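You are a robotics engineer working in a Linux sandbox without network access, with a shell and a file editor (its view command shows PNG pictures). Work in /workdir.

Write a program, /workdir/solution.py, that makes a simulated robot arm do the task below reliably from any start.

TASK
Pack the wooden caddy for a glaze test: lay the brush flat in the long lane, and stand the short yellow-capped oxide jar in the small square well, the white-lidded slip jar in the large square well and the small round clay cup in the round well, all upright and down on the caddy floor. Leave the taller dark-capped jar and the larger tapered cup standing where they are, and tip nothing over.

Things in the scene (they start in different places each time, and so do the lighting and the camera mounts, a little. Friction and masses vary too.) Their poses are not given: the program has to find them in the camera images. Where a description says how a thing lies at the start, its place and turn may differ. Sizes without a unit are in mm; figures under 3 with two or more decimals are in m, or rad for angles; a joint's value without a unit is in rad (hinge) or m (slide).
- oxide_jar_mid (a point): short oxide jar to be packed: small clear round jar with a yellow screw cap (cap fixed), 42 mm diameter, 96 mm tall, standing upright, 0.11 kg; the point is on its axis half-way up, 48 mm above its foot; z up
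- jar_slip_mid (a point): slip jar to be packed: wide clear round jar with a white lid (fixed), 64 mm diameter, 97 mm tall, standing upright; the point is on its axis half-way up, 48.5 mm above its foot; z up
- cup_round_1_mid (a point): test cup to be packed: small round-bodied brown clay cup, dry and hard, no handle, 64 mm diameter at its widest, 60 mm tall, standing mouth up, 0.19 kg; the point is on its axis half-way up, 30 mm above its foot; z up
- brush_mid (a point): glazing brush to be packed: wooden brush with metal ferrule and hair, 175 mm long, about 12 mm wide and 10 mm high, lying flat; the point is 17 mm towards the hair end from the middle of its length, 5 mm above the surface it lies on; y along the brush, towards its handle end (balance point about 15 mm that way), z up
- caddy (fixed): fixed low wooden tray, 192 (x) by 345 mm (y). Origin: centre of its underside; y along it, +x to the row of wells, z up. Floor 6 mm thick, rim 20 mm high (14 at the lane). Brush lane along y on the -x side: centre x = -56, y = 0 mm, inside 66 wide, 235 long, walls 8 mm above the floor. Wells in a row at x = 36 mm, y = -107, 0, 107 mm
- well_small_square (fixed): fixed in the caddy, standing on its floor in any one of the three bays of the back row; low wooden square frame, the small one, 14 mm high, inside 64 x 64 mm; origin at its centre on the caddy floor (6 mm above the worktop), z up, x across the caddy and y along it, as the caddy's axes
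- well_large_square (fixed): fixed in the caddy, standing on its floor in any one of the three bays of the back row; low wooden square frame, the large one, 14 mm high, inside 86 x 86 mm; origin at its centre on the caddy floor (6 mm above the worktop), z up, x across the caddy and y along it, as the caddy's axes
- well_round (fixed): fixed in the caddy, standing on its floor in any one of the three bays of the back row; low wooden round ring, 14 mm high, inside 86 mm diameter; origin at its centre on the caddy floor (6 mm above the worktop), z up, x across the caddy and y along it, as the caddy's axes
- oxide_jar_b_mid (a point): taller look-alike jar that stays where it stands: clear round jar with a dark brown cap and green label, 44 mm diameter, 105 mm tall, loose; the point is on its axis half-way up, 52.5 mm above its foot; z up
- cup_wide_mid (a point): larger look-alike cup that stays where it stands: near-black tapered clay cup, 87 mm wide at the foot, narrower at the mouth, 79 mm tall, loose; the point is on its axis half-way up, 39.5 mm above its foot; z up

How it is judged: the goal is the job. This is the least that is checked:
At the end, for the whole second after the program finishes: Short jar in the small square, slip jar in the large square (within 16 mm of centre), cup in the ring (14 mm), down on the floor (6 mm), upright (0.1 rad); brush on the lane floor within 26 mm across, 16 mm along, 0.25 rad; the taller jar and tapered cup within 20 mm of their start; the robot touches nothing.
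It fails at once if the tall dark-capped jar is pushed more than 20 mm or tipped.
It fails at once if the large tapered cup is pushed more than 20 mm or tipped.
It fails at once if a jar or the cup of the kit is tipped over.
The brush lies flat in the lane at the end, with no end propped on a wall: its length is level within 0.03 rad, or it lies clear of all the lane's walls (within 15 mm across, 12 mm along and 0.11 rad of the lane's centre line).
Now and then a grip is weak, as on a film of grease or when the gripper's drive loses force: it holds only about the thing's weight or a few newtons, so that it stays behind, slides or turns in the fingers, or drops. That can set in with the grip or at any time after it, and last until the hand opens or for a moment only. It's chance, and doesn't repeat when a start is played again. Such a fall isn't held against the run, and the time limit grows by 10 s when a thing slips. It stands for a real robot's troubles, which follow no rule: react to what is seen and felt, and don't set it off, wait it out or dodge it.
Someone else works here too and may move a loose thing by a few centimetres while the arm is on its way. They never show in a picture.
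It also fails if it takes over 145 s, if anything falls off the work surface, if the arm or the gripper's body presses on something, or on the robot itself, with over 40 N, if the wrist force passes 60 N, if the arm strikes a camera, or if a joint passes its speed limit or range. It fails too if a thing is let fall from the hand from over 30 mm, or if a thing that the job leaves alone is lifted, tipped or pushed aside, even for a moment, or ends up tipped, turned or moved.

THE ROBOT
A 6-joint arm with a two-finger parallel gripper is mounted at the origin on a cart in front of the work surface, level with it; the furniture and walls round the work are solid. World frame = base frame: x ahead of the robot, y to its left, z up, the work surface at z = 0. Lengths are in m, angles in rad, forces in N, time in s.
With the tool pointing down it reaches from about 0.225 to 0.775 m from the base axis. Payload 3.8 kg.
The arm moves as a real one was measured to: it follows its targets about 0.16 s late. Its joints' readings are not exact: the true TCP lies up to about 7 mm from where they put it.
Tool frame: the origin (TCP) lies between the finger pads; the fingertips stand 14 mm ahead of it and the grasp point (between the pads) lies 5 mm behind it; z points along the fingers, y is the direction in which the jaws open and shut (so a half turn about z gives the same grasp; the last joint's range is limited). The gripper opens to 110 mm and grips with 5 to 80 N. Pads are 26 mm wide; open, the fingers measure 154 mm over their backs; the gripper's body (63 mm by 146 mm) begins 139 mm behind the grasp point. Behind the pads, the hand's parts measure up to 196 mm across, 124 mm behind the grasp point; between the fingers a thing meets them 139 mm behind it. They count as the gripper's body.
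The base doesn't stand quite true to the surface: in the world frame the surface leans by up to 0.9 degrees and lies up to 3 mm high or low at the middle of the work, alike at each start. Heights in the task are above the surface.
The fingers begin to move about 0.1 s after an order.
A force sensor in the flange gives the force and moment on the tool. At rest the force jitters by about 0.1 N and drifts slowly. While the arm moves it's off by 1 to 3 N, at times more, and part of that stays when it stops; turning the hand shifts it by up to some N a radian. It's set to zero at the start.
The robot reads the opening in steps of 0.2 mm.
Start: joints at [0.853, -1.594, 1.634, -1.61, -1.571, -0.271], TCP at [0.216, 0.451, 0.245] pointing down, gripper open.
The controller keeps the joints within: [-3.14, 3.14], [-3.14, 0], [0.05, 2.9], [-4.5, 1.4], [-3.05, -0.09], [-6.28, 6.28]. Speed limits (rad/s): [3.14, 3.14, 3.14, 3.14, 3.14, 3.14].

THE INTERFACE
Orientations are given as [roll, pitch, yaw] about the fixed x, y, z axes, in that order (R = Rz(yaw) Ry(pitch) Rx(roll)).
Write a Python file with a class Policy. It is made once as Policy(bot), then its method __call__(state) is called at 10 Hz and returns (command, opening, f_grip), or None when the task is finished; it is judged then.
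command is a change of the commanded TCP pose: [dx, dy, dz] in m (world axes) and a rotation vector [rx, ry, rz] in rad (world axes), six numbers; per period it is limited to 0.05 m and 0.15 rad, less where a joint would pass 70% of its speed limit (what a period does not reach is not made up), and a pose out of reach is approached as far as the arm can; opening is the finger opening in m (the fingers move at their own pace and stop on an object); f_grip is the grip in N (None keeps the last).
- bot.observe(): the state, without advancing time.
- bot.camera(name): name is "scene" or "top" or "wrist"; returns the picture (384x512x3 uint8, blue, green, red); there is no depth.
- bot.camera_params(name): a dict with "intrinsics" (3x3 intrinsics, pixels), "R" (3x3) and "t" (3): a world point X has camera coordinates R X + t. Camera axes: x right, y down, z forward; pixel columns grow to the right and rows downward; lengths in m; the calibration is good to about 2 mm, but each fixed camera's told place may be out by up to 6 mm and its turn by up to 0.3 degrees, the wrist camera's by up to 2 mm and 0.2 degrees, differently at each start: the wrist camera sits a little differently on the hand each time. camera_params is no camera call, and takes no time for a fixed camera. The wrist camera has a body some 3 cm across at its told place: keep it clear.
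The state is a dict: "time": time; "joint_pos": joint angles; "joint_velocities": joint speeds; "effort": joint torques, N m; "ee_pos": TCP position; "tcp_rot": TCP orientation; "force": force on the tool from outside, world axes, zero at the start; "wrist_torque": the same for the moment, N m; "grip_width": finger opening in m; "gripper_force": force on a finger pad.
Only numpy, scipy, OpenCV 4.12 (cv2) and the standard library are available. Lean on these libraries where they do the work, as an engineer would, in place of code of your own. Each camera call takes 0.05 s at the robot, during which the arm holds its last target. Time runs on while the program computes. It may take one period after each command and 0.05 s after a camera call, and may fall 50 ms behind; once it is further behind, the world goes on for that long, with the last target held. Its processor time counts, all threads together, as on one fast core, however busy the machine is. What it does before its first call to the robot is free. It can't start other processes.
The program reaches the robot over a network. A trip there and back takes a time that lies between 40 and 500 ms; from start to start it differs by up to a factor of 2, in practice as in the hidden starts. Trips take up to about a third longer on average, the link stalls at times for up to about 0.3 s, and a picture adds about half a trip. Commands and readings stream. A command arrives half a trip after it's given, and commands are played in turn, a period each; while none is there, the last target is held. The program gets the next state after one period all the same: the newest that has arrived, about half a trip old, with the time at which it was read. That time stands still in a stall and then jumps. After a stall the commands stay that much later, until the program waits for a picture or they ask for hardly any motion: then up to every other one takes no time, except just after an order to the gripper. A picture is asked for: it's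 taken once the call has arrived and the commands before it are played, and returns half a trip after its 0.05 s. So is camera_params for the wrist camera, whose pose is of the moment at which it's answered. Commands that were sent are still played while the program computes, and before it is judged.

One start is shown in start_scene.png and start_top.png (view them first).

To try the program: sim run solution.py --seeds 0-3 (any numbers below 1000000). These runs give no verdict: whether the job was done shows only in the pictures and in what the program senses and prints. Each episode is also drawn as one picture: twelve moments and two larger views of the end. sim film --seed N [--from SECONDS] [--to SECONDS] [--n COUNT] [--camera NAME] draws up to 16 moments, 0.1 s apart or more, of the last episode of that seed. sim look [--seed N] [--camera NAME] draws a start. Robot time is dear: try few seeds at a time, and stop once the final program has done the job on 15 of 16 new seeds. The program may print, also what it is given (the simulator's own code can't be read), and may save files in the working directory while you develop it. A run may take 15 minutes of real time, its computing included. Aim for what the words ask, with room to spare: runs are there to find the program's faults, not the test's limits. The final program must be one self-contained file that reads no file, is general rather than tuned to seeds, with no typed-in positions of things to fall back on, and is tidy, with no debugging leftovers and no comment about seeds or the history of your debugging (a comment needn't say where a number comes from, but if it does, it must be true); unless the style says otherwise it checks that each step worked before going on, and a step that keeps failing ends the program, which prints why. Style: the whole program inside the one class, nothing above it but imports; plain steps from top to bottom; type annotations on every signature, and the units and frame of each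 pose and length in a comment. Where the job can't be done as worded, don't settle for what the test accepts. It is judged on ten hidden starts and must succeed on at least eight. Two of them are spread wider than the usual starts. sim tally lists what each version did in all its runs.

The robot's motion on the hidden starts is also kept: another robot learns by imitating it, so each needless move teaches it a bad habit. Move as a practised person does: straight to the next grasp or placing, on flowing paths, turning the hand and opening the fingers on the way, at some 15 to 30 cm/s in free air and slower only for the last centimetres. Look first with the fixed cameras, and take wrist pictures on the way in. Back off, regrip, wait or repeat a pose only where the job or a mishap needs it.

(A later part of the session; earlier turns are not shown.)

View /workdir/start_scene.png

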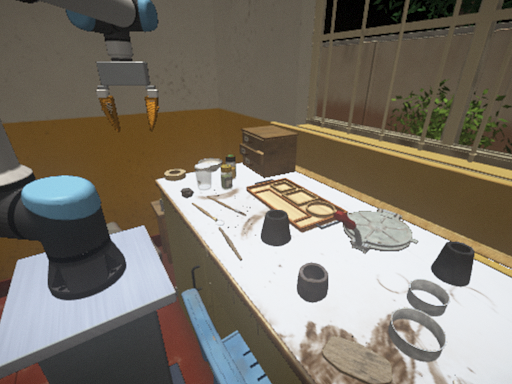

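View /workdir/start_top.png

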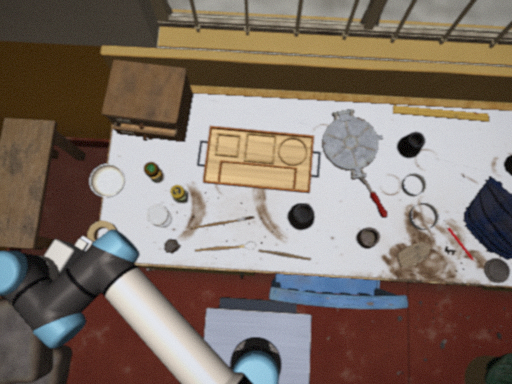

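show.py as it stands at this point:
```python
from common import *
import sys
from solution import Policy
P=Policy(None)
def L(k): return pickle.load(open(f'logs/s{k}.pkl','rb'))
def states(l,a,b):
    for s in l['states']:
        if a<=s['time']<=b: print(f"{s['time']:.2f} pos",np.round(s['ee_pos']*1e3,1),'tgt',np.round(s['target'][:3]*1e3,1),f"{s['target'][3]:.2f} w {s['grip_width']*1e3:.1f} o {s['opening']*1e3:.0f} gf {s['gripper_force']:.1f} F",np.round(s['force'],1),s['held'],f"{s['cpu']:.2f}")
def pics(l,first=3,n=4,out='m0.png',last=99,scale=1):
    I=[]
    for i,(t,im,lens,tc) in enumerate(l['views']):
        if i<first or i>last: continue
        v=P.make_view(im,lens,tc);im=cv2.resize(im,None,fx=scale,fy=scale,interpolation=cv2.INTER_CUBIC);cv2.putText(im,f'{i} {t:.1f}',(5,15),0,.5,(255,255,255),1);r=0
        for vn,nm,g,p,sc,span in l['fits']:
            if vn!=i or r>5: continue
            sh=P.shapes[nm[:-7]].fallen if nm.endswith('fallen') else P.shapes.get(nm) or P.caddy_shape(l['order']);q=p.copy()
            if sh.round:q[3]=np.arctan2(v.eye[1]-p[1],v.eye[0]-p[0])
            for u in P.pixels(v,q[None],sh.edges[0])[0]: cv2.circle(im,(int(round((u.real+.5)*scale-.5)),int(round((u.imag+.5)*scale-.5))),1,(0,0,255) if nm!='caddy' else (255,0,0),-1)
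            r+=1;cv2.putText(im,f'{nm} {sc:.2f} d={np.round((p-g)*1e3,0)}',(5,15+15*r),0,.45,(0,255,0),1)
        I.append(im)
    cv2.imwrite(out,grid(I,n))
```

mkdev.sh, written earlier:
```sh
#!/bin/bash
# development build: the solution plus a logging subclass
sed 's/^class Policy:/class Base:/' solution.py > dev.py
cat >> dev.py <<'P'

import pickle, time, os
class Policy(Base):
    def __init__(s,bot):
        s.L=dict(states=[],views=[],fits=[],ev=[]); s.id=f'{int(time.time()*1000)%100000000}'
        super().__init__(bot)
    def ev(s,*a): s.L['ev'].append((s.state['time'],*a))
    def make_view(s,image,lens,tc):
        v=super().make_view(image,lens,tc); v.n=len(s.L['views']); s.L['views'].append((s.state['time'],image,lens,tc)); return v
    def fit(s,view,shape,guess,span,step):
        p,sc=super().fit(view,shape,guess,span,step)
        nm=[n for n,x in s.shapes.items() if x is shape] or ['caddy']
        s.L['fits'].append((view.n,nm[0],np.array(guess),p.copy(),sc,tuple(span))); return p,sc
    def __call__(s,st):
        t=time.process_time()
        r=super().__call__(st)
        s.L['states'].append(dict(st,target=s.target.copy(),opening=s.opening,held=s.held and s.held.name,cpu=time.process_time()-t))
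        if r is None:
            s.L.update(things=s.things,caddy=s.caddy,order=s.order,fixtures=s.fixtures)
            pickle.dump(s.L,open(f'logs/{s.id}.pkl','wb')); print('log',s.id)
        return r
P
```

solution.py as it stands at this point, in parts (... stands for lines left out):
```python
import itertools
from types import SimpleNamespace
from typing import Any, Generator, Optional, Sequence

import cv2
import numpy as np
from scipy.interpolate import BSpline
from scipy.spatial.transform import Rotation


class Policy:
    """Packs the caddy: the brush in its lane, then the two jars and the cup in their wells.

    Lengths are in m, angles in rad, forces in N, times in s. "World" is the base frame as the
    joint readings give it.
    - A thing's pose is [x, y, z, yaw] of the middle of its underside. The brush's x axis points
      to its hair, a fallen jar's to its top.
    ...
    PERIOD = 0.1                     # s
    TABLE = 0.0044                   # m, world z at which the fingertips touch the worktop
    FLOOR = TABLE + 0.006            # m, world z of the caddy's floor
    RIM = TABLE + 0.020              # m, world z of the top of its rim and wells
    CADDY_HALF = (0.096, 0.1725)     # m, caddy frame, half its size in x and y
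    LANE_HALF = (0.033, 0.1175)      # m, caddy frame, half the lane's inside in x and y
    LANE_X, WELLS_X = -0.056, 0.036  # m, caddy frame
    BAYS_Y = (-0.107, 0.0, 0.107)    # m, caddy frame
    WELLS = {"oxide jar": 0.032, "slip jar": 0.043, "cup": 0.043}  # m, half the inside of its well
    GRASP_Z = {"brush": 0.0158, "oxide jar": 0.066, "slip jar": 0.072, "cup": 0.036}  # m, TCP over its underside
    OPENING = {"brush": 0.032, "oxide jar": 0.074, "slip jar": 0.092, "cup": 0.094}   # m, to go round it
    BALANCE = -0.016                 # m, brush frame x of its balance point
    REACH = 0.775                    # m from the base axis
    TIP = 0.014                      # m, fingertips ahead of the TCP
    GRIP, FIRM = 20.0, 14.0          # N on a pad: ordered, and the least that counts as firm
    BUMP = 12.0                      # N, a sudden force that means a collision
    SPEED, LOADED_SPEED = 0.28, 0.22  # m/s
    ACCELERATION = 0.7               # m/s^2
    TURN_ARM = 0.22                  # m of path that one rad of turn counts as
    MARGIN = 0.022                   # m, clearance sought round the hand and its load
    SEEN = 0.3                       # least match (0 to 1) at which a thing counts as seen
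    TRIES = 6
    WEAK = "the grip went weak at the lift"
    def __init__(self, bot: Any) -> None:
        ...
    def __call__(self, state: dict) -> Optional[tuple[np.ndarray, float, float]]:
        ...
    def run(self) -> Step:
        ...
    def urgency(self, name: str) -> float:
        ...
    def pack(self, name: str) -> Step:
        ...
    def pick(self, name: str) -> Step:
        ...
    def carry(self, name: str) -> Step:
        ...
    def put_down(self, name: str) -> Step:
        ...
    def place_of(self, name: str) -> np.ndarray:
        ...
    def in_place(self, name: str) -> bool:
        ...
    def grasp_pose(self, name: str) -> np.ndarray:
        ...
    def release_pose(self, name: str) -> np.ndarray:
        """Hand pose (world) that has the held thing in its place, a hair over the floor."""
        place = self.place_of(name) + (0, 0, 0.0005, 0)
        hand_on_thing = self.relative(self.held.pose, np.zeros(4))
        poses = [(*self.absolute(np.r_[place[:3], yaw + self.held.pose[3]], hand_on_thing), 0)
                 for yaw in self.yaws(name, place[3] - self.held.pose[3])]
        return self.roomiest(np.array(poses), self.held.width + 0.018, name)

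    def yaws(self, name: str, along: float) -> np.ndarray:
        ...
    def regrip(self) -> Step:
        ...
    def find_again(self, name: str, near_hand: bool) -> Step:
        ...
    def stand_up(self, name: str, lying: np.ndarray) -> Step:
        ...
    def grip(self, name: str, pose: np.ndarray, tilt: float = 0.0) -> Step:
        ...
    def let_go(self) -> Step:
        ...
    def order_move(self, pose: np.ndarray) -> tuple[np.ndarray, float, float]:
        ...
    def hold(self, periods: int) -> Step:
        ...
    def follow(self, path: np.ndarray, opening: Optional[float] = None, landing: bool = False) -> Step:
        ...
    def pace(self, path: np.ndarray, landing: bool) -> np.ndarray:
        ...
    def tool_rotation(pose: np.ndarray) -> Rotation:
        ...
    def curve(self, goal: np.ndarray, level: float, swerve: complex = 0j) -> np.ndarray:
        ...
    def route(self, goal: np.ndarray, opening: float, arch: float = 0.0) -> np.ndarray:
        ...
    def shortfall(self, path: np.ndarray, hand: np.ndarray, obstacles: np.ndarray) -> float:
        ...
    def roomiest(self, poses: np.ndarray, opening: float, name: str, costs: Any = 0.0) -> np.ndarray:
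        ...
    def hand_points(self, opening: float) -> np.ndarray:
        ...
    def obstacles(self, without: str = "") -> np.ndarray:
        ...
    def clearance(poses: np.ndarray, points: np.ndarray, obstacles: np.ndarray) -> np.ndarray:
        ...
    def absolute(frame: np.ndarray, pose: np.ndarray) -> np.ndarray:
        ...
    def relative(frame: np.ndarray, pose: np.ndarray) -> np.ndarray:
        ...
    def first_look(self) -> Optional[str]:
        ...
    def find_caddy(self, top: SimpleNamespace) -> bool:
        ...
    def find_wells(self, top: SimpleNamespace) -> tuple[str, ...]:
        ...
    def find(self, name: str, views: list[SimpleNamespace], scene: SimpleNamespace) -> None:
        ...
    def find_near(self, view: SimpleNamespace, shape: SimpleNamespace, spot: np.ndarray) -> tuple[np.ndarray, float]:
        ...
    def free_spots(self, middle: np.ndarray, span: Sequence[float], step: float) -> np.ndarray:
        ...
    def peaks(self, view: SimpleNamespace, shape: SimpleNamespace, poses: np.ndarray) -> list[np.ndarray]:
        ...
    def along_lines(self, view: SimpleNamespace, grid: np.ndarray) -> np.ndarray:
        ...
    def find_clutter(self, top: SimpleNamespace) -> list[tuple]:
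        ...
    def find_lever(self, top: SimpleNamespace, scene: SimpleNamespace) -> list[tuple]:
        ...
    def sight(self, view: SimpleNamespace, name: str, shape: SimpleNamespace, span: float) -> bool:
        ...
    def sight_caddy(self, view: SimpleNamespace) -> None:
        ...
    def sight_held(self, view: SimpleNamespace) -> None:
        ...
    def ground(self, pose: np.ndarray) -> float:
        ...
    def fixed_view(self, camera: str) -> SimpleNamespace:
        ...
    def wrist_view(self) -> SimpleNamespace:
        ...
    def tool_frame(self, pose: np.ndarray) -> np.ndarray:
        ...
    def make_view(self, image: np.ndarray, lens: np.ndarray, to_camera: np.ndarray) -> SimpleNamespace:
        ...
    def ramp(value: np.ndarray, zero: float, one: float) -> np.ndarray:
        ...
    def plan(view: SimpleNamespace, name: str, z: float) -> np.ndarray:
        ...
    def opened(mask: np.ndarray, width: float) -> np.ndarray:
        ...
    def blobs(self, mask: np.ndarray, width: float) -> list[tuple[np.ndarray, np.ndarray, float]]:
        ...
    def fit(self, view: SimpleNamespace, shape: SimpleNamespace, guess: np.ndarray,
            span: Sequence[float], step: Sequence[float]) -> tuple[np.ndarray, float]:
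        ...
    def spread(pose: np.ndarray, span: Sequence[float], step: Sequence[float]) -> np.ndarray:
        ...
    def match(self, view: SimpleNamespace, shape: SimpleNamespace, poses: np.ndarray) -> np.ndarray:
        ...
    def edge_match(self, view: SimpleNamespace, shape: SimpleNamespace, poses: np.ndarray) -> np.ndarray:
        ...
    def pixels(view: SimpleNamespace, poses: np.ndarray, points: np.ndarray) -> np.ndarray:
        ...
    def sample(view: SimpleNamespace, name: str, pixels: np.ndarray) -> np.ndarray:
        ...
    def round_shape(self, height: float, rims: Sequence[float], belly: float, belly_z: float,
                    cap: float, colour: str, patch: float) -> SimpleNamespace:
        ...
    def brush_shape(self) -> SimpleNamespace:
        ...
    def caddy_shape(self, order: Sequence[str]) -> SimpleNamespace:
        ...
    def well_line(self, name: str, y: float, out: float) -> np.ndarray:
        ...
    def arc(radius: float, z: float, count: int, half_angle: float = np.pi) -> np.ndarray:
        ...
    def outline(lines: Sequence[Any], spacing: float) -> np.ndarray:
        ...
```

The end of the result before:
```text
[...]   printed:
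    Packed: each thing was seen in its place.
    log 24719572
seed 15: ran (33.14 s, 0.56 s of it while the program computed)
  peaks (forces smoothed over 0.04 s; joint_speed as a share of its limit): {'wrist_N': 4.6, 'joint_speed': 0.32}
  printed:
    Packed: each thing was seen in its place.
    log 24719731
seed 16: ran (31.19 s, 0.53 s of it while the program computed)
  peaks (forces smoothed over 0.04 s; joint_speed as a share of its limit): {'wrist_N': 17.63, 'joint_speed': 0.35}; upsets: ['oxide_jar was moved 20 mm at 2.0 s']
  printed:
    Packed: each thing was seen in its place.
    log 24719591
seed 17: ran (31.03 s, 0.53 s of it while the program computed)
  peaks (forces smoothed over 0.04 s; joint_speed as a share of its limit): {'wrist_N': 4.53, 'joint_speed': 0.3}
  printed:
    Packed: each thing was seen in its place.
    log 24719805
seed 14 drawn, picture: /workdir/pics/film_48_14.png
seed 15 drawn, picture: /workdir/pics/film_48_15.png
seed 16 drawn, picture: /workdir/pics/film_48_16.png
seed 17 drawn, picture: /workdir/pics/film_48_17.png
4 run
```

```bash
cd /workdir; export OMP_NUM_THREADS=1 OPENBLAS_NUM_THREADS=1; cat > paths.py <<'E'
from show import *
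def paths(ks,out='m0.png'):
  I=[]
  for k in ks:
    l=L(k);t,im,lens,tc=l['views'][0];o=ortho(im,dict(intrinsics=lens,R=tc[:,:3],t=tc[:,3]),.004,x0=.2,res=.001)
    side=np.full((280,o.shape[1],3),255,'u1');sp=np.full((160,o.shape[1],3),235,'u1');S=l['states'];T=S[-1]['time']
    for a,b in zip(S,S[1:]):
      c=(0,0,255) if a['held'] else (255,80,0);px=lambda p:(int((.5-p[1])*1e3),int((.8-p[0])*1e3));pz=lambda p:(int((.5-p[1])*1e3),int(275-p[2]*1e3))
      cv2.line(o,px(a['ee_pos']),px(b['ee_pos']),c,2);cv2.line(side,pz(a['ee_pos']),pz(b['ee_pos']),c,1)
      if b['time']>a['time']:
        v=np.linalg.norm(b['ee_pos']-a['ee_pos'])/(b['time']-a['time']);cv2.rectangle(sp,(int(a['time']/T*950),155),(int(b['time']/T*950),int(155-v*500)),c,-1)
    for s in S:
      if s['gripper_force']>5 and np.linalg.norm(s['joint_velocities'])<.01:
        e=.06*np.r_[-np.sin(s['target'][3]),np.cos(s['target'][3]),0];cv2.line(o,px(s['ee_pos']+e),px(s['ee_pos']-e),(0,160,0),1)
    I.append(np.vstack([cv2.putText(o,str(k),(5,25),0,1,(0,255,255),2),side,sp]))
  cv2.imwrite(out,grid(I,2))
E
python3 -c "
from paths import *
paths((14,15,16,17))
l=L(16);F=np.array([s['force'] for s in l['states']]);i=np.linalg.norm(np.diff(F,axis=0),axis=1).argmax();t=l['states'][i]['time'];states(l,t-.5,t+.7)"
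```

View /workdir/m0.png

```text
21.34 pos [648.3 -63.6 122.8] tgt [648.2 -64.3  92.2] -1.48 w 59.7 o 0 gf 20.0 F [ 3.  -0.  -2.7] slip jar 0.00
21.43 pos [648.3 -64.  115.6] tgt [648.2 -64.3  87. ] -1.48 w 59.7 o 0 gf 20.0 F [ 2.   0.7 -4. ] slip jar 0.00
21.54 pos [648.1 -64.1 104.2] tgt [648.2 -64.3  84.7] -1.48 w 59.7 o 0 gf 20.0 F [ 1.4 -0.2 -4.8] slip jar 0.00
21.64 pos [647.9 -64.2  95.2] tgt [648.2 -64.3  82.9] -1.48 w 59.7 o 0 gf 20.0 F [ 3.1  1.3 -4.1] slip jar 0.00
21.74 pos [647.9 -64.2  89.1] tgt [648.2 -64.3  82.9] -1.48 w 59.7 o 0 gf 20.0 F [ 2.6  0.8 -4.2] slip jar 0.00
21.82 pos [647.9 -64.2  86. ] tgt [648.2 -64.3  82.9] -1.48 w 59.7 o 79 gf 20.0 F [ 1.7  1.2 -3.3] None 0.00
21.94 pos [648.6 -64.3  84.9] tgt [648.2 -64.3  82.9] -1.48 w 59.8 o 79 gf 20.0 F [-1.8  2.3 16.2] None 0.00
22.04 pos [648.8 -64.3  84.7] tgt [648.2 -64.3  86.5] -1.48 w 62.9 o 79 gf 0.8 F [1.7 1.2 3.7] None 0.03
22.30 pos [648.2 -64.3  82.9] tgt [648.2 -64.3  96.3] -1.48 w 78.6 o 79 gf 0.0 F [2.1 0.8 0.5] None 0.00
22.39 pos [648.1 -64.2  83.4] tgt [648.  -64.3 113. ] -1.48 w 78.8 o 79 gf 0.0 F [ 1.8  0.2 -0.4] None 0.00
22.49 pos [648.1 -64.2  86.5] tgt [646.2 -65.  132.7] -1.48 w 78.8 o 79 gf 0.0 F [ 1.7  0.5 -0.9] None 0.00
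```

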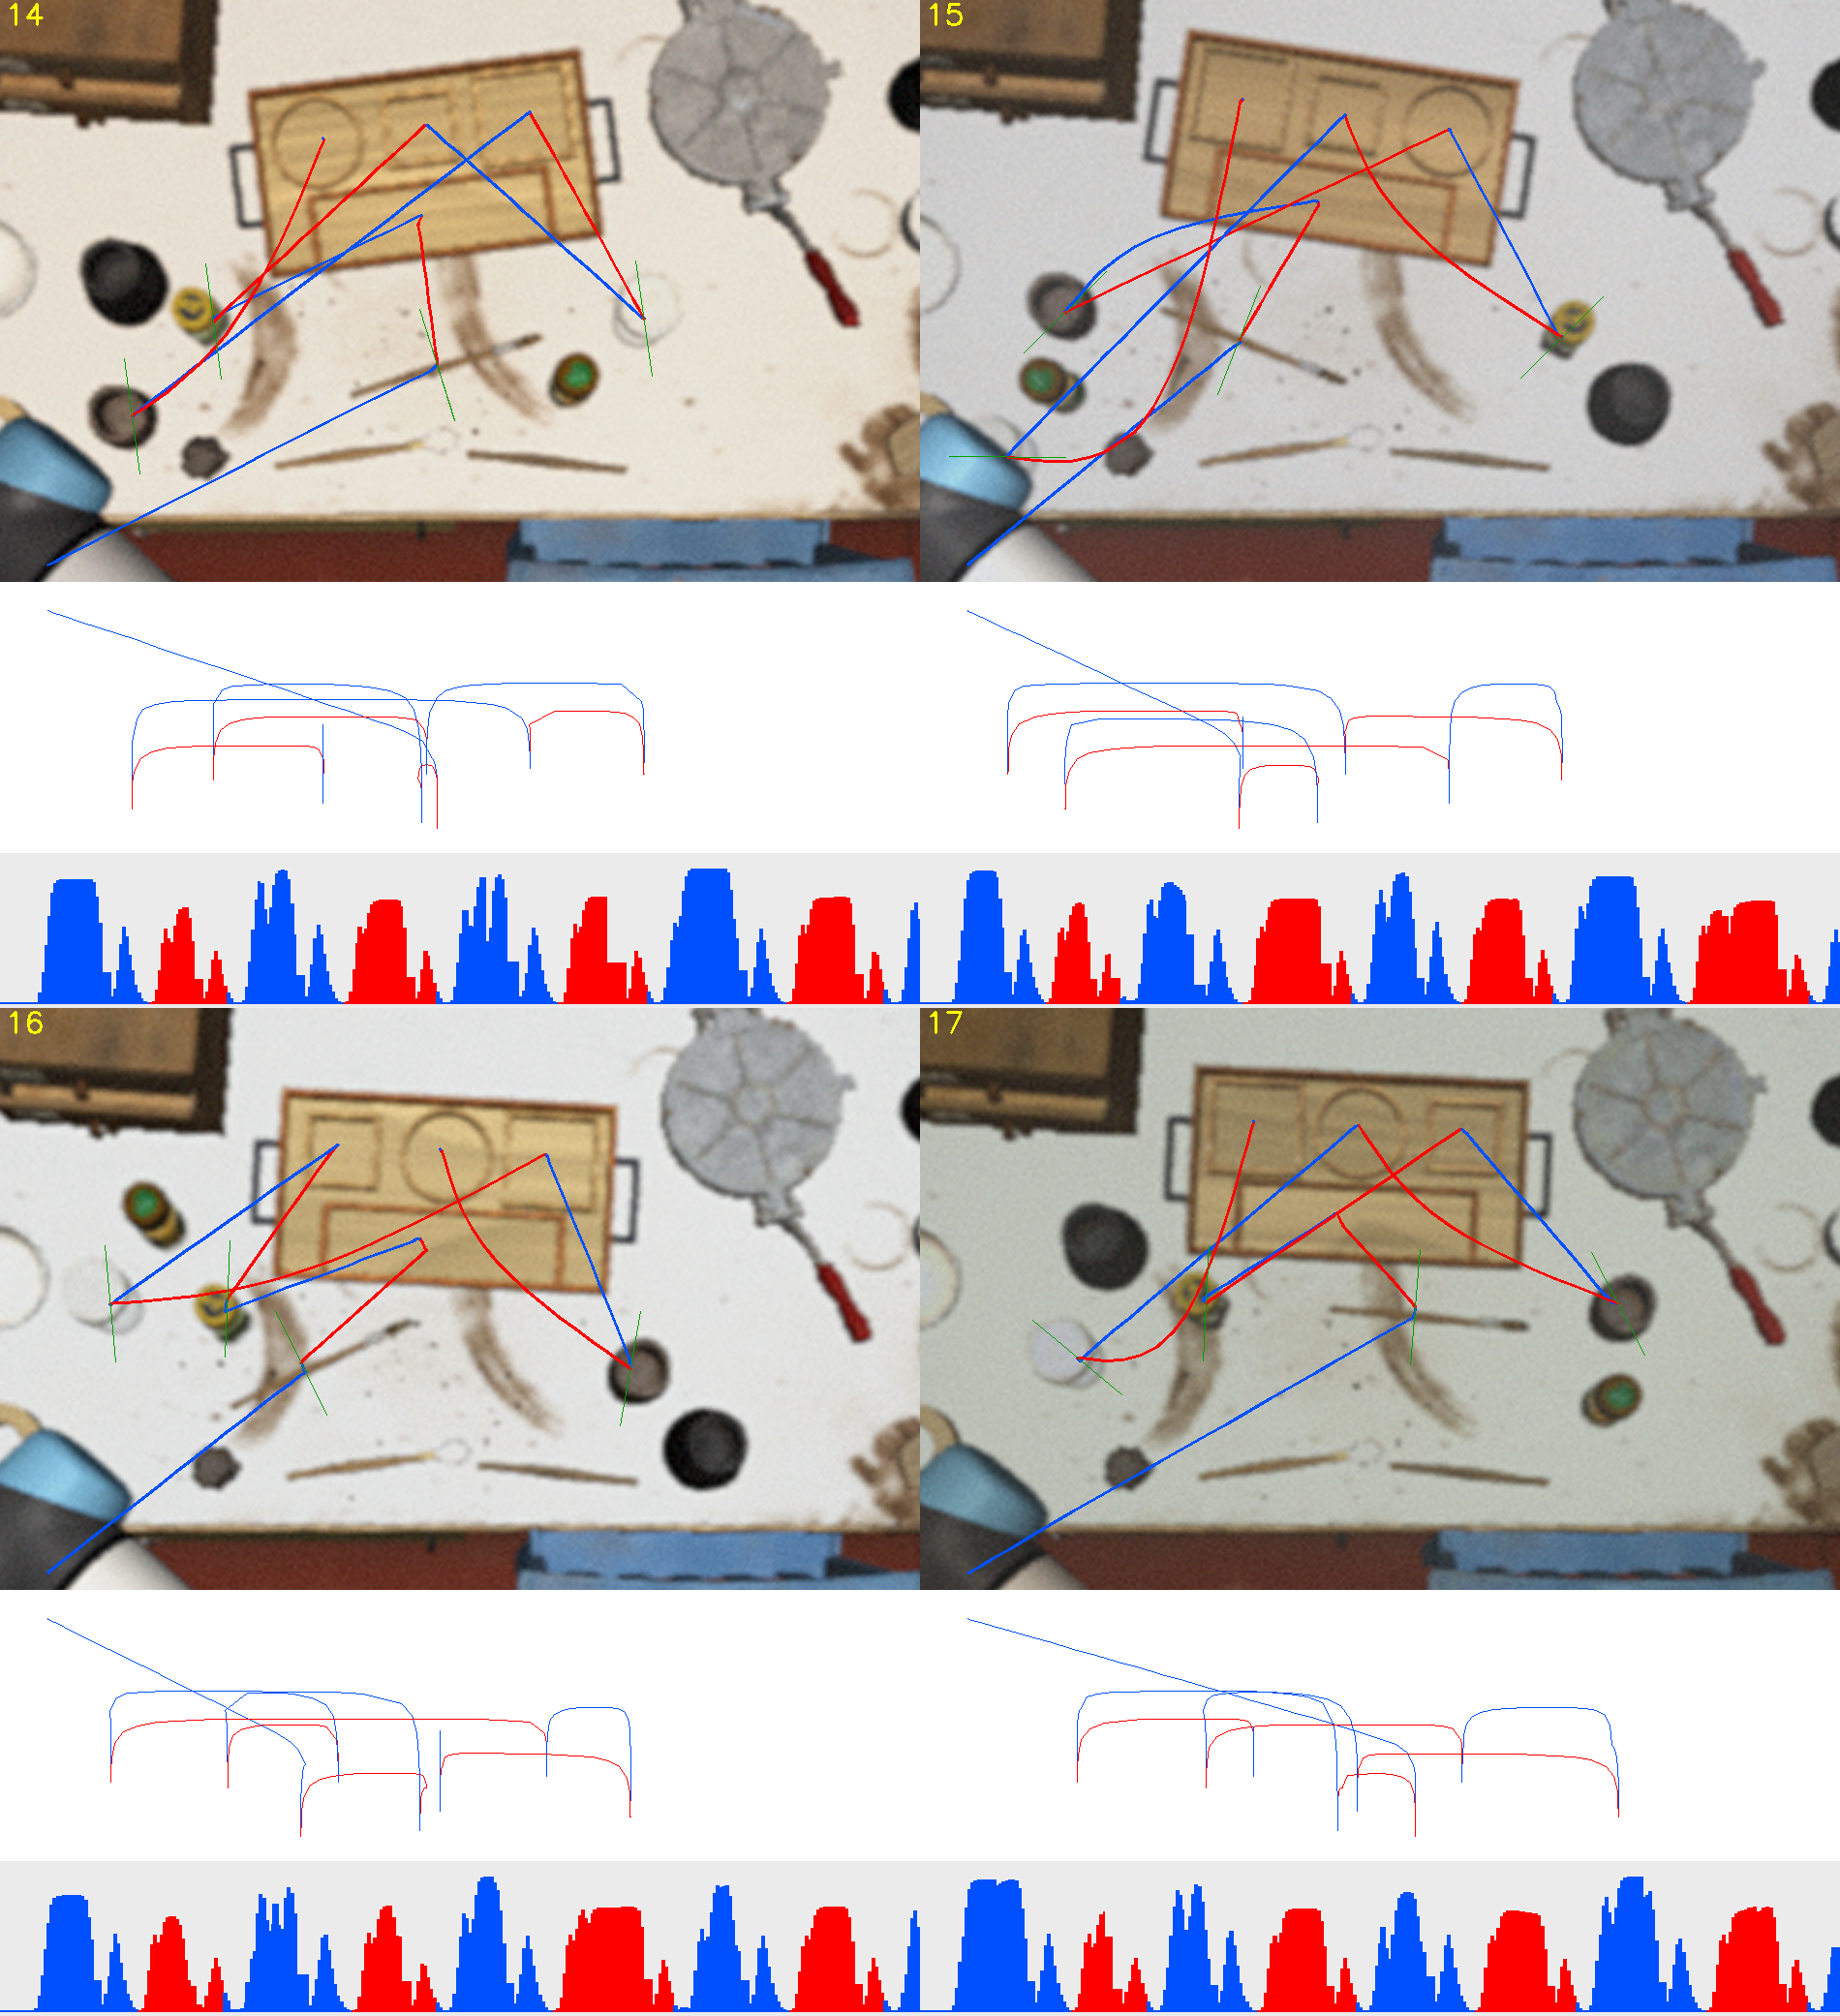

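```bash
cd /workdir; cat > drop.sh <<'E'
#!/bin/bash
# $1 seeds, $2 dict name -> metres from the grasp at which the test lets go
./mkdev.sh; sed 's/^class Policy(Base):/class Log(Base):/' dev.py > drop.py
cat >> drop.py <<P

class Policy(Log):
    plan=$2
    left=0
    def __call__(s,st):
        r=super().__call__(st)
        if r and s.held and not s.held.tilt and s.held.name in s.plan and np.linalg.norm(s.target[:2]-s.held.grasp[:2])>s.plan[s.held.name]:
            s.plan={k:v for k,v in s.plan.items() if k!=s.held.name}; s.left=2; s.w=s.held.width; print('test drop',s.held.name,round(st['time'],1))
        if r and s.left: s.left-=1; return r[0],s.w+.006,r[2]
        return r
P
sim run drop.py --seeds $1 | tee run.log
awk '/^seed [0-9]+:/{s=$2;gsub(":","",s)} /^ +log /{print "mv logs/"$2".pkl logs/sd"s".pkl"}' run.log | sh
E
chmod +x drop.sh; sed -i 's/place = self.place_of(name) + (0, 0, 0.0005, 0)/place = self.place_of(name) + (0, 0, 0.001, 0)/' solution.py; ./drop.sh 14-17 "{'oxide jar':.05,'slip jar':.06,'cup':.08,'brush':.07}"
```

```text
seed 14: stopped at 0.60 s: the program stopped with an error, or used up its computing time (0.6 s)
  peaks (forces smoothed over 0.04 s; joint_speed as a share of its limit): {'wrist_N': 0.02, 'joint_speed': 0.0}
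  printed:
    Traceback (most recent call last):
      File "/workdir/drop.py", line 871, in __call__
        r=super().__call__(st)
      File "/workdir/drop.py", line 860, in __call__
        r=super().__call__(st)
      File "/workdir/drop.py", line 71, in __call__
        return next(self.steps, None)
      File "/workdir/drop.py", line 77, in run
        trouble = self.first_look()
      File "/workdir/drop.py", line 470, in first_look
        if not self.find_caddy(top):
               ~~~~~~~~~~~~~~~^^^^^
      File "/workdir/drop.py", line 481, in find_caddy
        tan = cv2.morphologyEx(self.plan(top, "tan", self.RIM), cv2.MORPH_CLOSE, np.ones((5, 5)))
                               ~~~~~~~~~^^^^^^^^^^^^^^^^^^^^^^
    TypeError: 'dict' object is not callable
seed 15: stopped at 0.48 s: the program stopped with an error, or used up its computing time (0.48 s)
  peaks (forces smoothed over 0.04 s; joint_speed as a share of its limit): {'wrist_N': 0.02, 'joint_speed': 0.0}
  printed:
    Traceback (most recent call last):
      File "/workdir/drop.py", line 871, in __call__
        r=super().__call__(st)
      File "/workdir/drop.py", line 860, in __call__
        r=super().__call__(st)
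      File "/workdir/drop.py", line 71, in __call__
        return next(self.steps, None)
      File "/workdir/drop.py", line 77, in run
        trouble = self.first_look()
      File "/workdir/drop.py", line 470, in first_look
        if not self.find_caddy(top):
               ~~~~~~~~~~~~~~~^^^^^
      File "/workdir/drop.py", line 481, in find_caddy
        tan = cv2.morphologyEx(self.plan(top, "tan", self.RIM), cv2.MORPH_CLOSE, np.ones((5, 5)))
                               ~~~~~~~~~^^^^^^^^^^^^^^^^^^^^^^
    TypeError: 'dict' object is not callable
seed 16: stopped at 0.52 s: the program stopped with an error, or used up its computing time (0.52 s)
  peaks (forces smoothed over 0.04 s; joint_speed as a share of its limit): {'wrist_N': 0.02, 'joint_speed': 0.0}
  printed:
    Traceback (most recent call last):
      File "/workdir/drop.py", line 871, in __call__
        r=super().__call__(st)
      File "/workdir/drop.py", line 860, in __call__
        r=super().__call__(st)
      File "/workdir/drop.py", line 71, in __call__
        return next(self.steps, None)
      File "/workdir/drop.py", line 77, in run
        trouble = self.first_look()
      File "/workdir/drop.py", line 470, in first_look
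        if not self.find_caddy(top):
               ~~~~~~~~~~~~~~~^^^^^
      File "/workdir/drop.py", line 481, in find_caddy
        tan = cv2.morphologyEx(self.plan(top, "tan", self.RIM), cv2.MORPH_CLOSE, np.ones((5, 5)))
                               ~~~~~~~~~^^^^^^^^^^^^^^^^^^^^^^
    TypeError: 'dict' object is not callable
seed 17: stopped at 0.43 s: the program stopped with an error, or used up its computing time (0.43 s)
  peaks (forces smoothed over 0.04 s; joint_speed as a share of its limit): {'wrist_N': 0.02, 'joint_speed': 0.0}
  printed:
    Traceback (most recent call last):
      File "/workdir/drop.py", line 871, in __call__
        r=super().__call__(st)
      File "/workdir/drop.py", line 860, in __call__
        r=super().__call__(st)
      File "/workdir/drop.py", line 71, in __call__
        return next(self.steps, None)
      File "/workdir/drop.py", line 77, in run
        trouble = self.first_look()
      File "/workdir/drop.py", line 470, in first_look
        if not self.find_caddy(top):
               ~~~~~~~~~~~~~~~^^^^^
      File "/workdir/drop.py", line 481, in find_caddy
        tan = cv2.morphologyEx(self.plan(top, "tan", self.RIM), cv2.MORPH_CLOSE, np.ones((5, 5)))
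                               ~~~~~~~~~^^^^^^^^^^^^^^^^^^^^^^
    TypeError: 'dict' object is not callable
4 run
```

```bash
cd /workdir; sed -i 's/    plan=/    drops=/; s/s\.plan/s.drops/g' drop.sh; ./drop.sh 14-15 "{'oxide jar':.05,'slip jar':.06,'cup':.08,'brush':.07}"
```

```text
seed 14: ran (81.12 s, 1.43 s of it while the program computed)
  peaks (forces smoothed over 0.04 s; joint_speed as a share of its limit): {'wrist_N': 4.52, 'joint_speed': 0.45}
  printed:
    test drop brush 5.7
    6.2 s, brush: it slipped from the fingers
    17.0 s, oxide jar: the grip went weak at the lift
    test drop oxide jar 19.1
    19.8 s, oxide jar: it slipped from the fingers
    20.9 s, oxide jar: it has fallen over; standing it up
    test drop slip jar 40.9
    41.5 s, slip jar: it slipped from the fingers
    42.7 s, slip jar: it has fallen over; standing it up
    test drop cup 62.9
    63.5 s, cup: it slipped from the fingers
    64.8 s, cup: it has fallen over; standing it up
    Packed: each thing was seen in its place.
    log 24793877
seed 15: ran (29.24 s, 0.72 s of it while the program computed)
  peaks (forces smoothed over 0.04 s; joint_speed as a share of its limit): {'wrist_N': 1.7, 'joint_speed': 0.22}
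  printed:
    4.5 s, brush: the grip went weak at the lift
    test drop brush 6.5
    7.2 s, brush: it slipped from the fingers
    12.7 s, brush: the fingers closed to 0 mm, which is not its width
    17.5 s, brush: the fingers closed to 0 mm, which is not its width
    22.3 s, brush: the fingers closed to 0 mm, which is not its width
    27.0 s, brush: the fingers closed to 0 mm, which is not its width
    Stopped: the brush could not be packed: the fingers closed to 0 mm, which is not its width.
    log 24793905
seed 14 drawn, picture: /workdir/pics/film_54_14.png
seed 15 drawn, picture: /workdir/pics/film_54_15.png
2 run
```

```bash
cd /workdir; cat >> show.py <<'E'
def best(l,ids=None,out='m0.png',n=4):
    """only the best fit of each shape in each wrist view"""
    l=dict(l);B={}
    for f in l['fits']:
        if (f[0],f[1]) not in B or f[4]>B[f[0],f[1]][4]: B[f[0],f[1]]=f
    if ids is None: ids=sorted({f[0] for f in l['fits'] if f[5][0]==.008})
    l['fits']=[(ids.index(f[0]),*f[1:]) for f in B.values() if f[0] in ids];l['views']=[l['views'][i] for i in ids]
    pics(l,0,n,out)
E
python3 -c "
from show import *
l=L('d14');ids=sorted({f[0] for f in l['fits'] if f[5][0]==.008});best(l,ids+[i+1 for i in ids],'m0.png');l=L('d15');best(l,[4,5,6,7],'m1.png');cv2.imwrite('m0.png',np.vstack([cv2.imread(f'm{i}.png') for i in range(2)]))
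states(l,11.4,12.7)"; sim film --seed 14 --from 41 --to 55 --n 16
```

View /workdir/m0.png

View /workdir/pics/film_54_14.png

```text
11.43 pos [546.  116.1  52.2] tgt [546.  116.   40.2] -1.70 w 32.0 o 20 gf 0.0 F [-0.6 -0.   0.1] None 0.00
11.53 pos [546.  116.   47.1] tgt [546.  116.   40.2] -1.70 w 32.0 o 8 gf 0.0 F [-0.9  0.2  0.7] None 0.00
11.62 pos [546.  116.1  43.6] tgt [546.  116.   40.2] -1.70 w 32.0 o 0 gf 0.0 F [-1.1  0.4  1.2] None 0.00
11.73 pos [546.  116.   41.4] tgt [546.  116.   40.2] -1.70 w 31.4 o 0 gf 0.0 F [-1.  -0.2  0.6] None 0.00
11.83 pos [546.  116.   40.5] tgt [546.  116.   40.2] -1.70 w 21.0 o 0 gf 0.0 F [-0.8  0.2  0.9] None 0.00
11.93 pos [546.  116.1  40.3] tgt [546.  116.   40.2] -1.70 w 9.2 o 0 gf 0.0 F [-0.9  0.1  0.7] None 0.00
12.03 pos [546.  116.   40.2] tgt [546.  116.   40.2] -1.70 w 1.4 o 0 gf 0.0 F [-1.   0.3  0.8] None 0.00
12.12 pos [546.  116.   40.2] tgt [546.  116.   40.2] -1.70 w 0.5 o 0 gf 0.0 F [-1.1 -0.1  0.9] None 0.00
12.23 pos [546.  116.   40.2] tgt [546.  116.   40.2] -1.70 w 0.5 o 0 gf 0.0 F [-0.9 -0.   0.9] None 0.00
12.32 pos [546.  116.   40.2] tgt [546.  116.   40.2] -1.70 w 0.5 o 0 gf 0.0 F [-1.1  0.1  1. ] None 0.00
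12.43 pos [546.  116.   40.2] tgt [546.  116.   40.2] -1.70 w 0.5 o 0 gf 0.0 F [-1.   0.3  0.9] None 0.00
12.53 pos [546.  116.   40.2] tgt [546.  116.   40.2] -1.70 w 0.5 o 0 gf 0.0 F [-0.9  0.2  1.1] None 0.00
12.63 pos [546.  116.   40.2] tgt [546.  116.   40.2] -1.70 w 0.5 o 0 gf 0.0 F [-1.3 -0.1  0.9] None 0.00
picture: /workdir/pics/part_1_14.png
```

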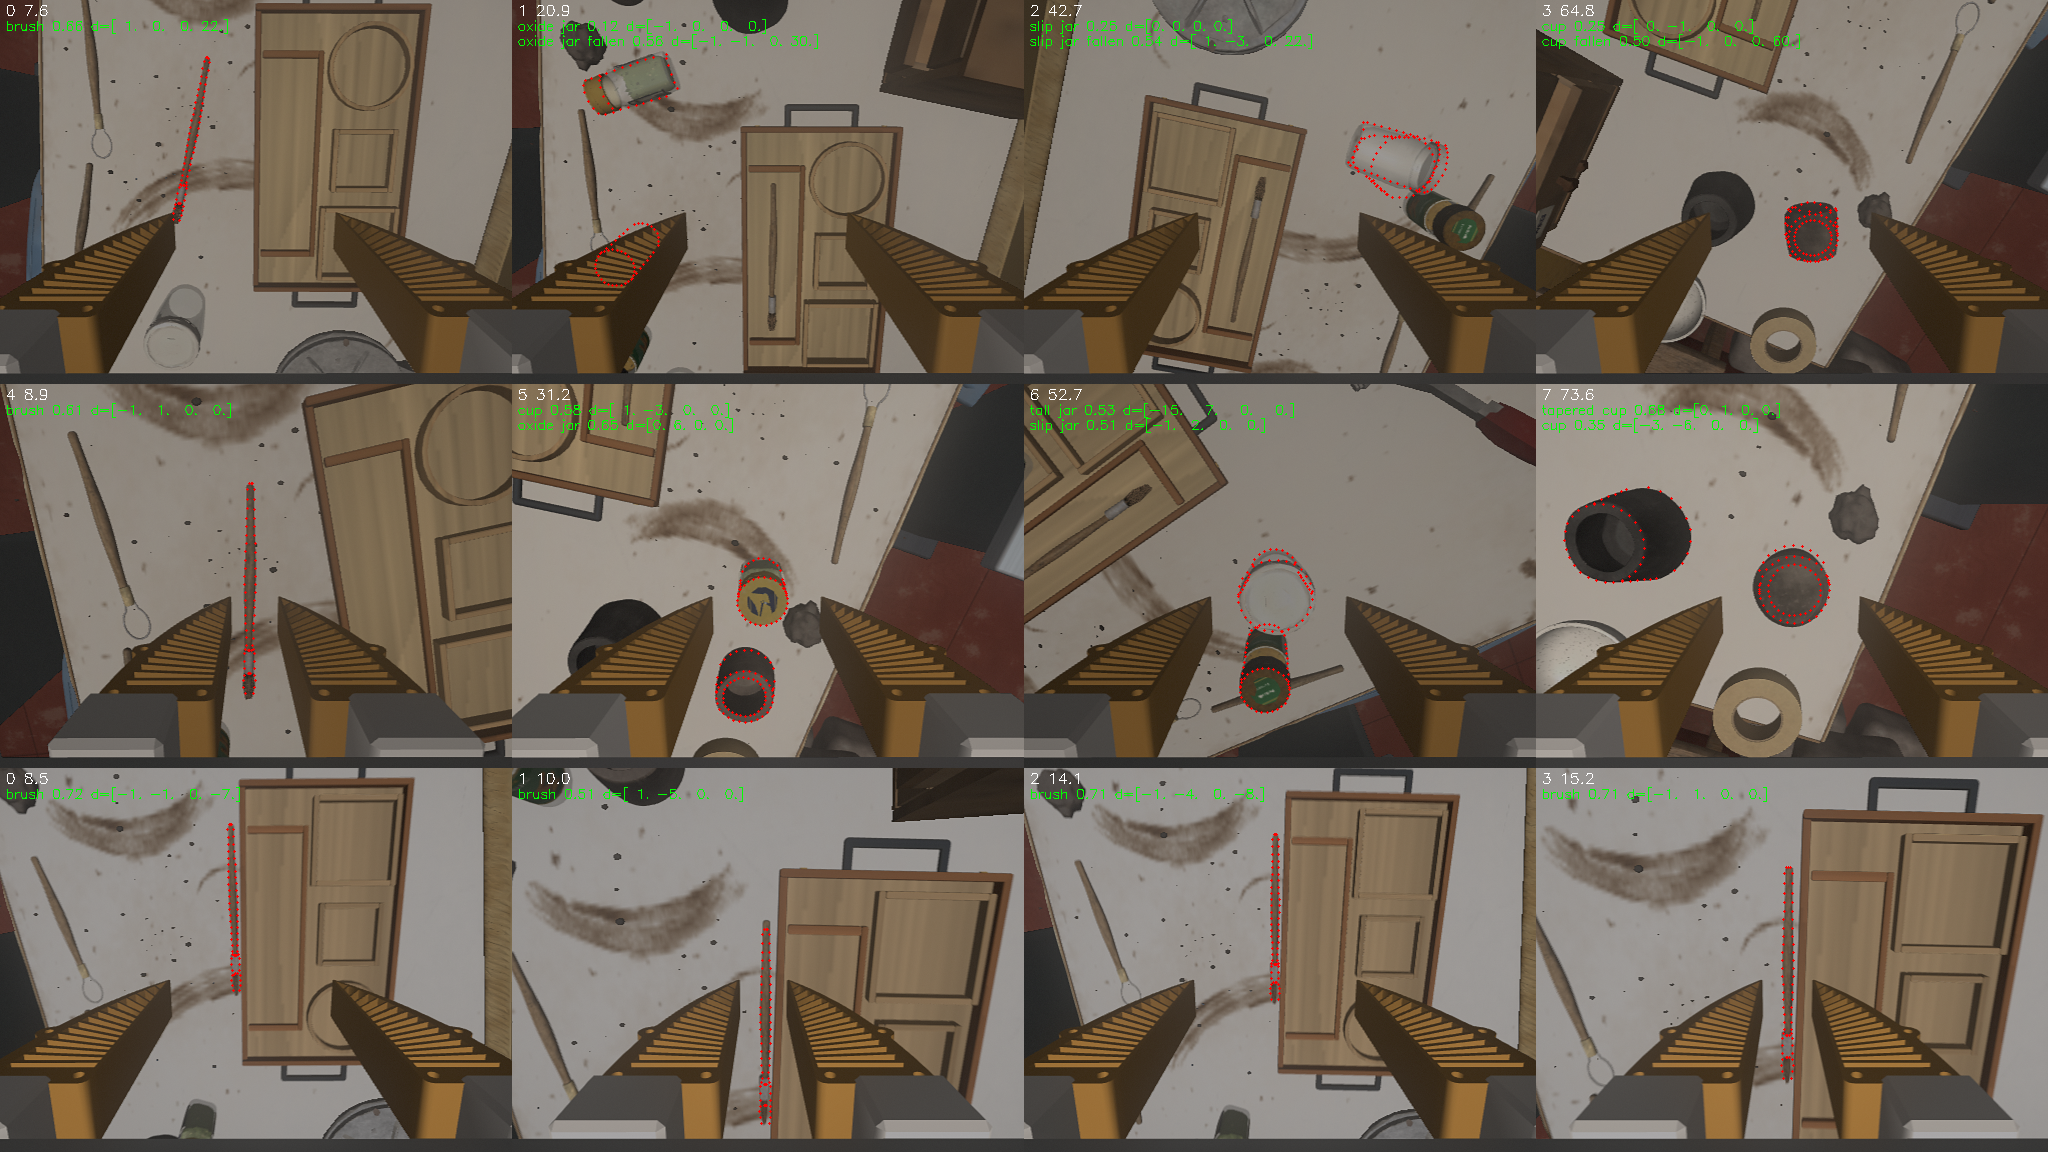

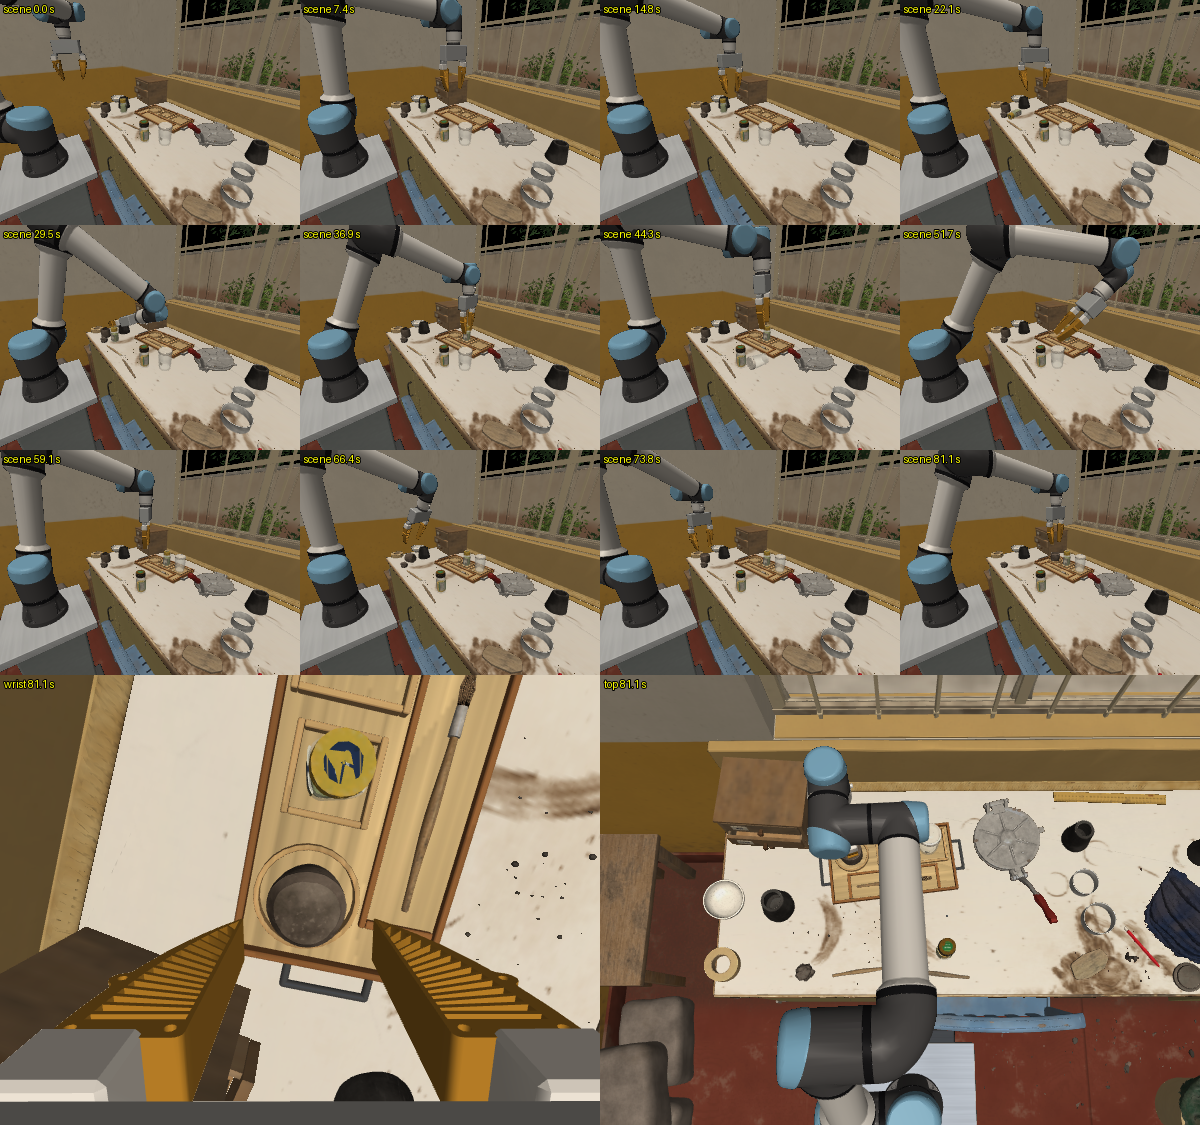

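```bash
cd /workdir; export OMP_NUM_THREADS=1 OPENBLAS_NUM_THREADS=1; python3 -c "
from show import *
l=L('d14');I=[]
for nm in ('cup','slip jar','oxide jar'):
  f=max((f for f in l['fits'] if f[1]==nm+' fallen'),key=lambda f:f[4]);t,im,lens,tc=l['views'][f[0]];p=f[3];print(p,-tc[:,:3].T@tc[:,3])
  I.append(cv2.convertScaleAbs(ortho(im,dict(intrinsics=lens,R=tc[:,:3],t=tc[:,3]),.0044+P.shapes[nm].radius,p[0]-.06,p[0]+.06,p[1]-.06,p[1]+.06,.0002)[:600,:600],alpha=2.5 if nm=='cup' else 1.5))
cv2.imwrite('m0.png',np.hstack(I))"
sed 's/^class Policy:/class Base:/' solution.py > probe6.py; cat >> probe6.py <<'E'

class Policy(Base):
    def run(s):
        s.first_look()
        at=lambda x,z: np.r_[s.absolute(s.caddy,np.array([x,0,z,0]))[:3],(s.caddy[3]+np.pi)%(2*np.pi)-np.pi-np.pi/2,0]
        for x0,z,d in ((-.120,.016,1),(-.065,.022,-1)):
            yield from s.follow(s.route(at(x0,z),0.0,arch=.06),0.0,landing=True)
            yield from s.hold(4)
            f0=s.forces[-1];x=x0
            for i in range(45):
                x+=d*.0007; yield s.order_move(at(x,z))
                if np.linalg.norm(s.forces[-1]-f0)>3: break
            print('contact',s.relative(s.caddy,np.r_[s.state['ee_pos'],0])[0],s.forces[-1]-f0,s.state['grip_width'])
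            yield s.order_move(at(x-d*.005,z))
E
sim run probe6.py --seeds 21
```

View /workdir/m0.png

```text
[ 0.3947  0.3375  0.0044 -1.1181] [0.4871 0.2343 0.4276]
[ 0.4565 -0.1308  0.0044  3.1641] [ 0.6048 -0.1248  0.4279]
[ 0.3915  0.2454  0.0044 -2.7189] [0.5366 0.2295 0.4277]
seed 21: ran (13.44 s, 0.49 s of it while the program computed)
  peaks (forces smoothed over 0.04 s; joint_speed as a share of its limit): {'wrist_N': 10.67, 'joint_speed': 0.24}
  printed:
    contact -0.10392077158339345 [-4.98827777  0.49903837  1.24752788] 0.000459
    contact -0.08484767424149911 [ 3.21293233 -0.45380194  0.28623885] 0.000459
seed 21 drawn, picture: /workdir/pics/film_55_21.png
1 run
```

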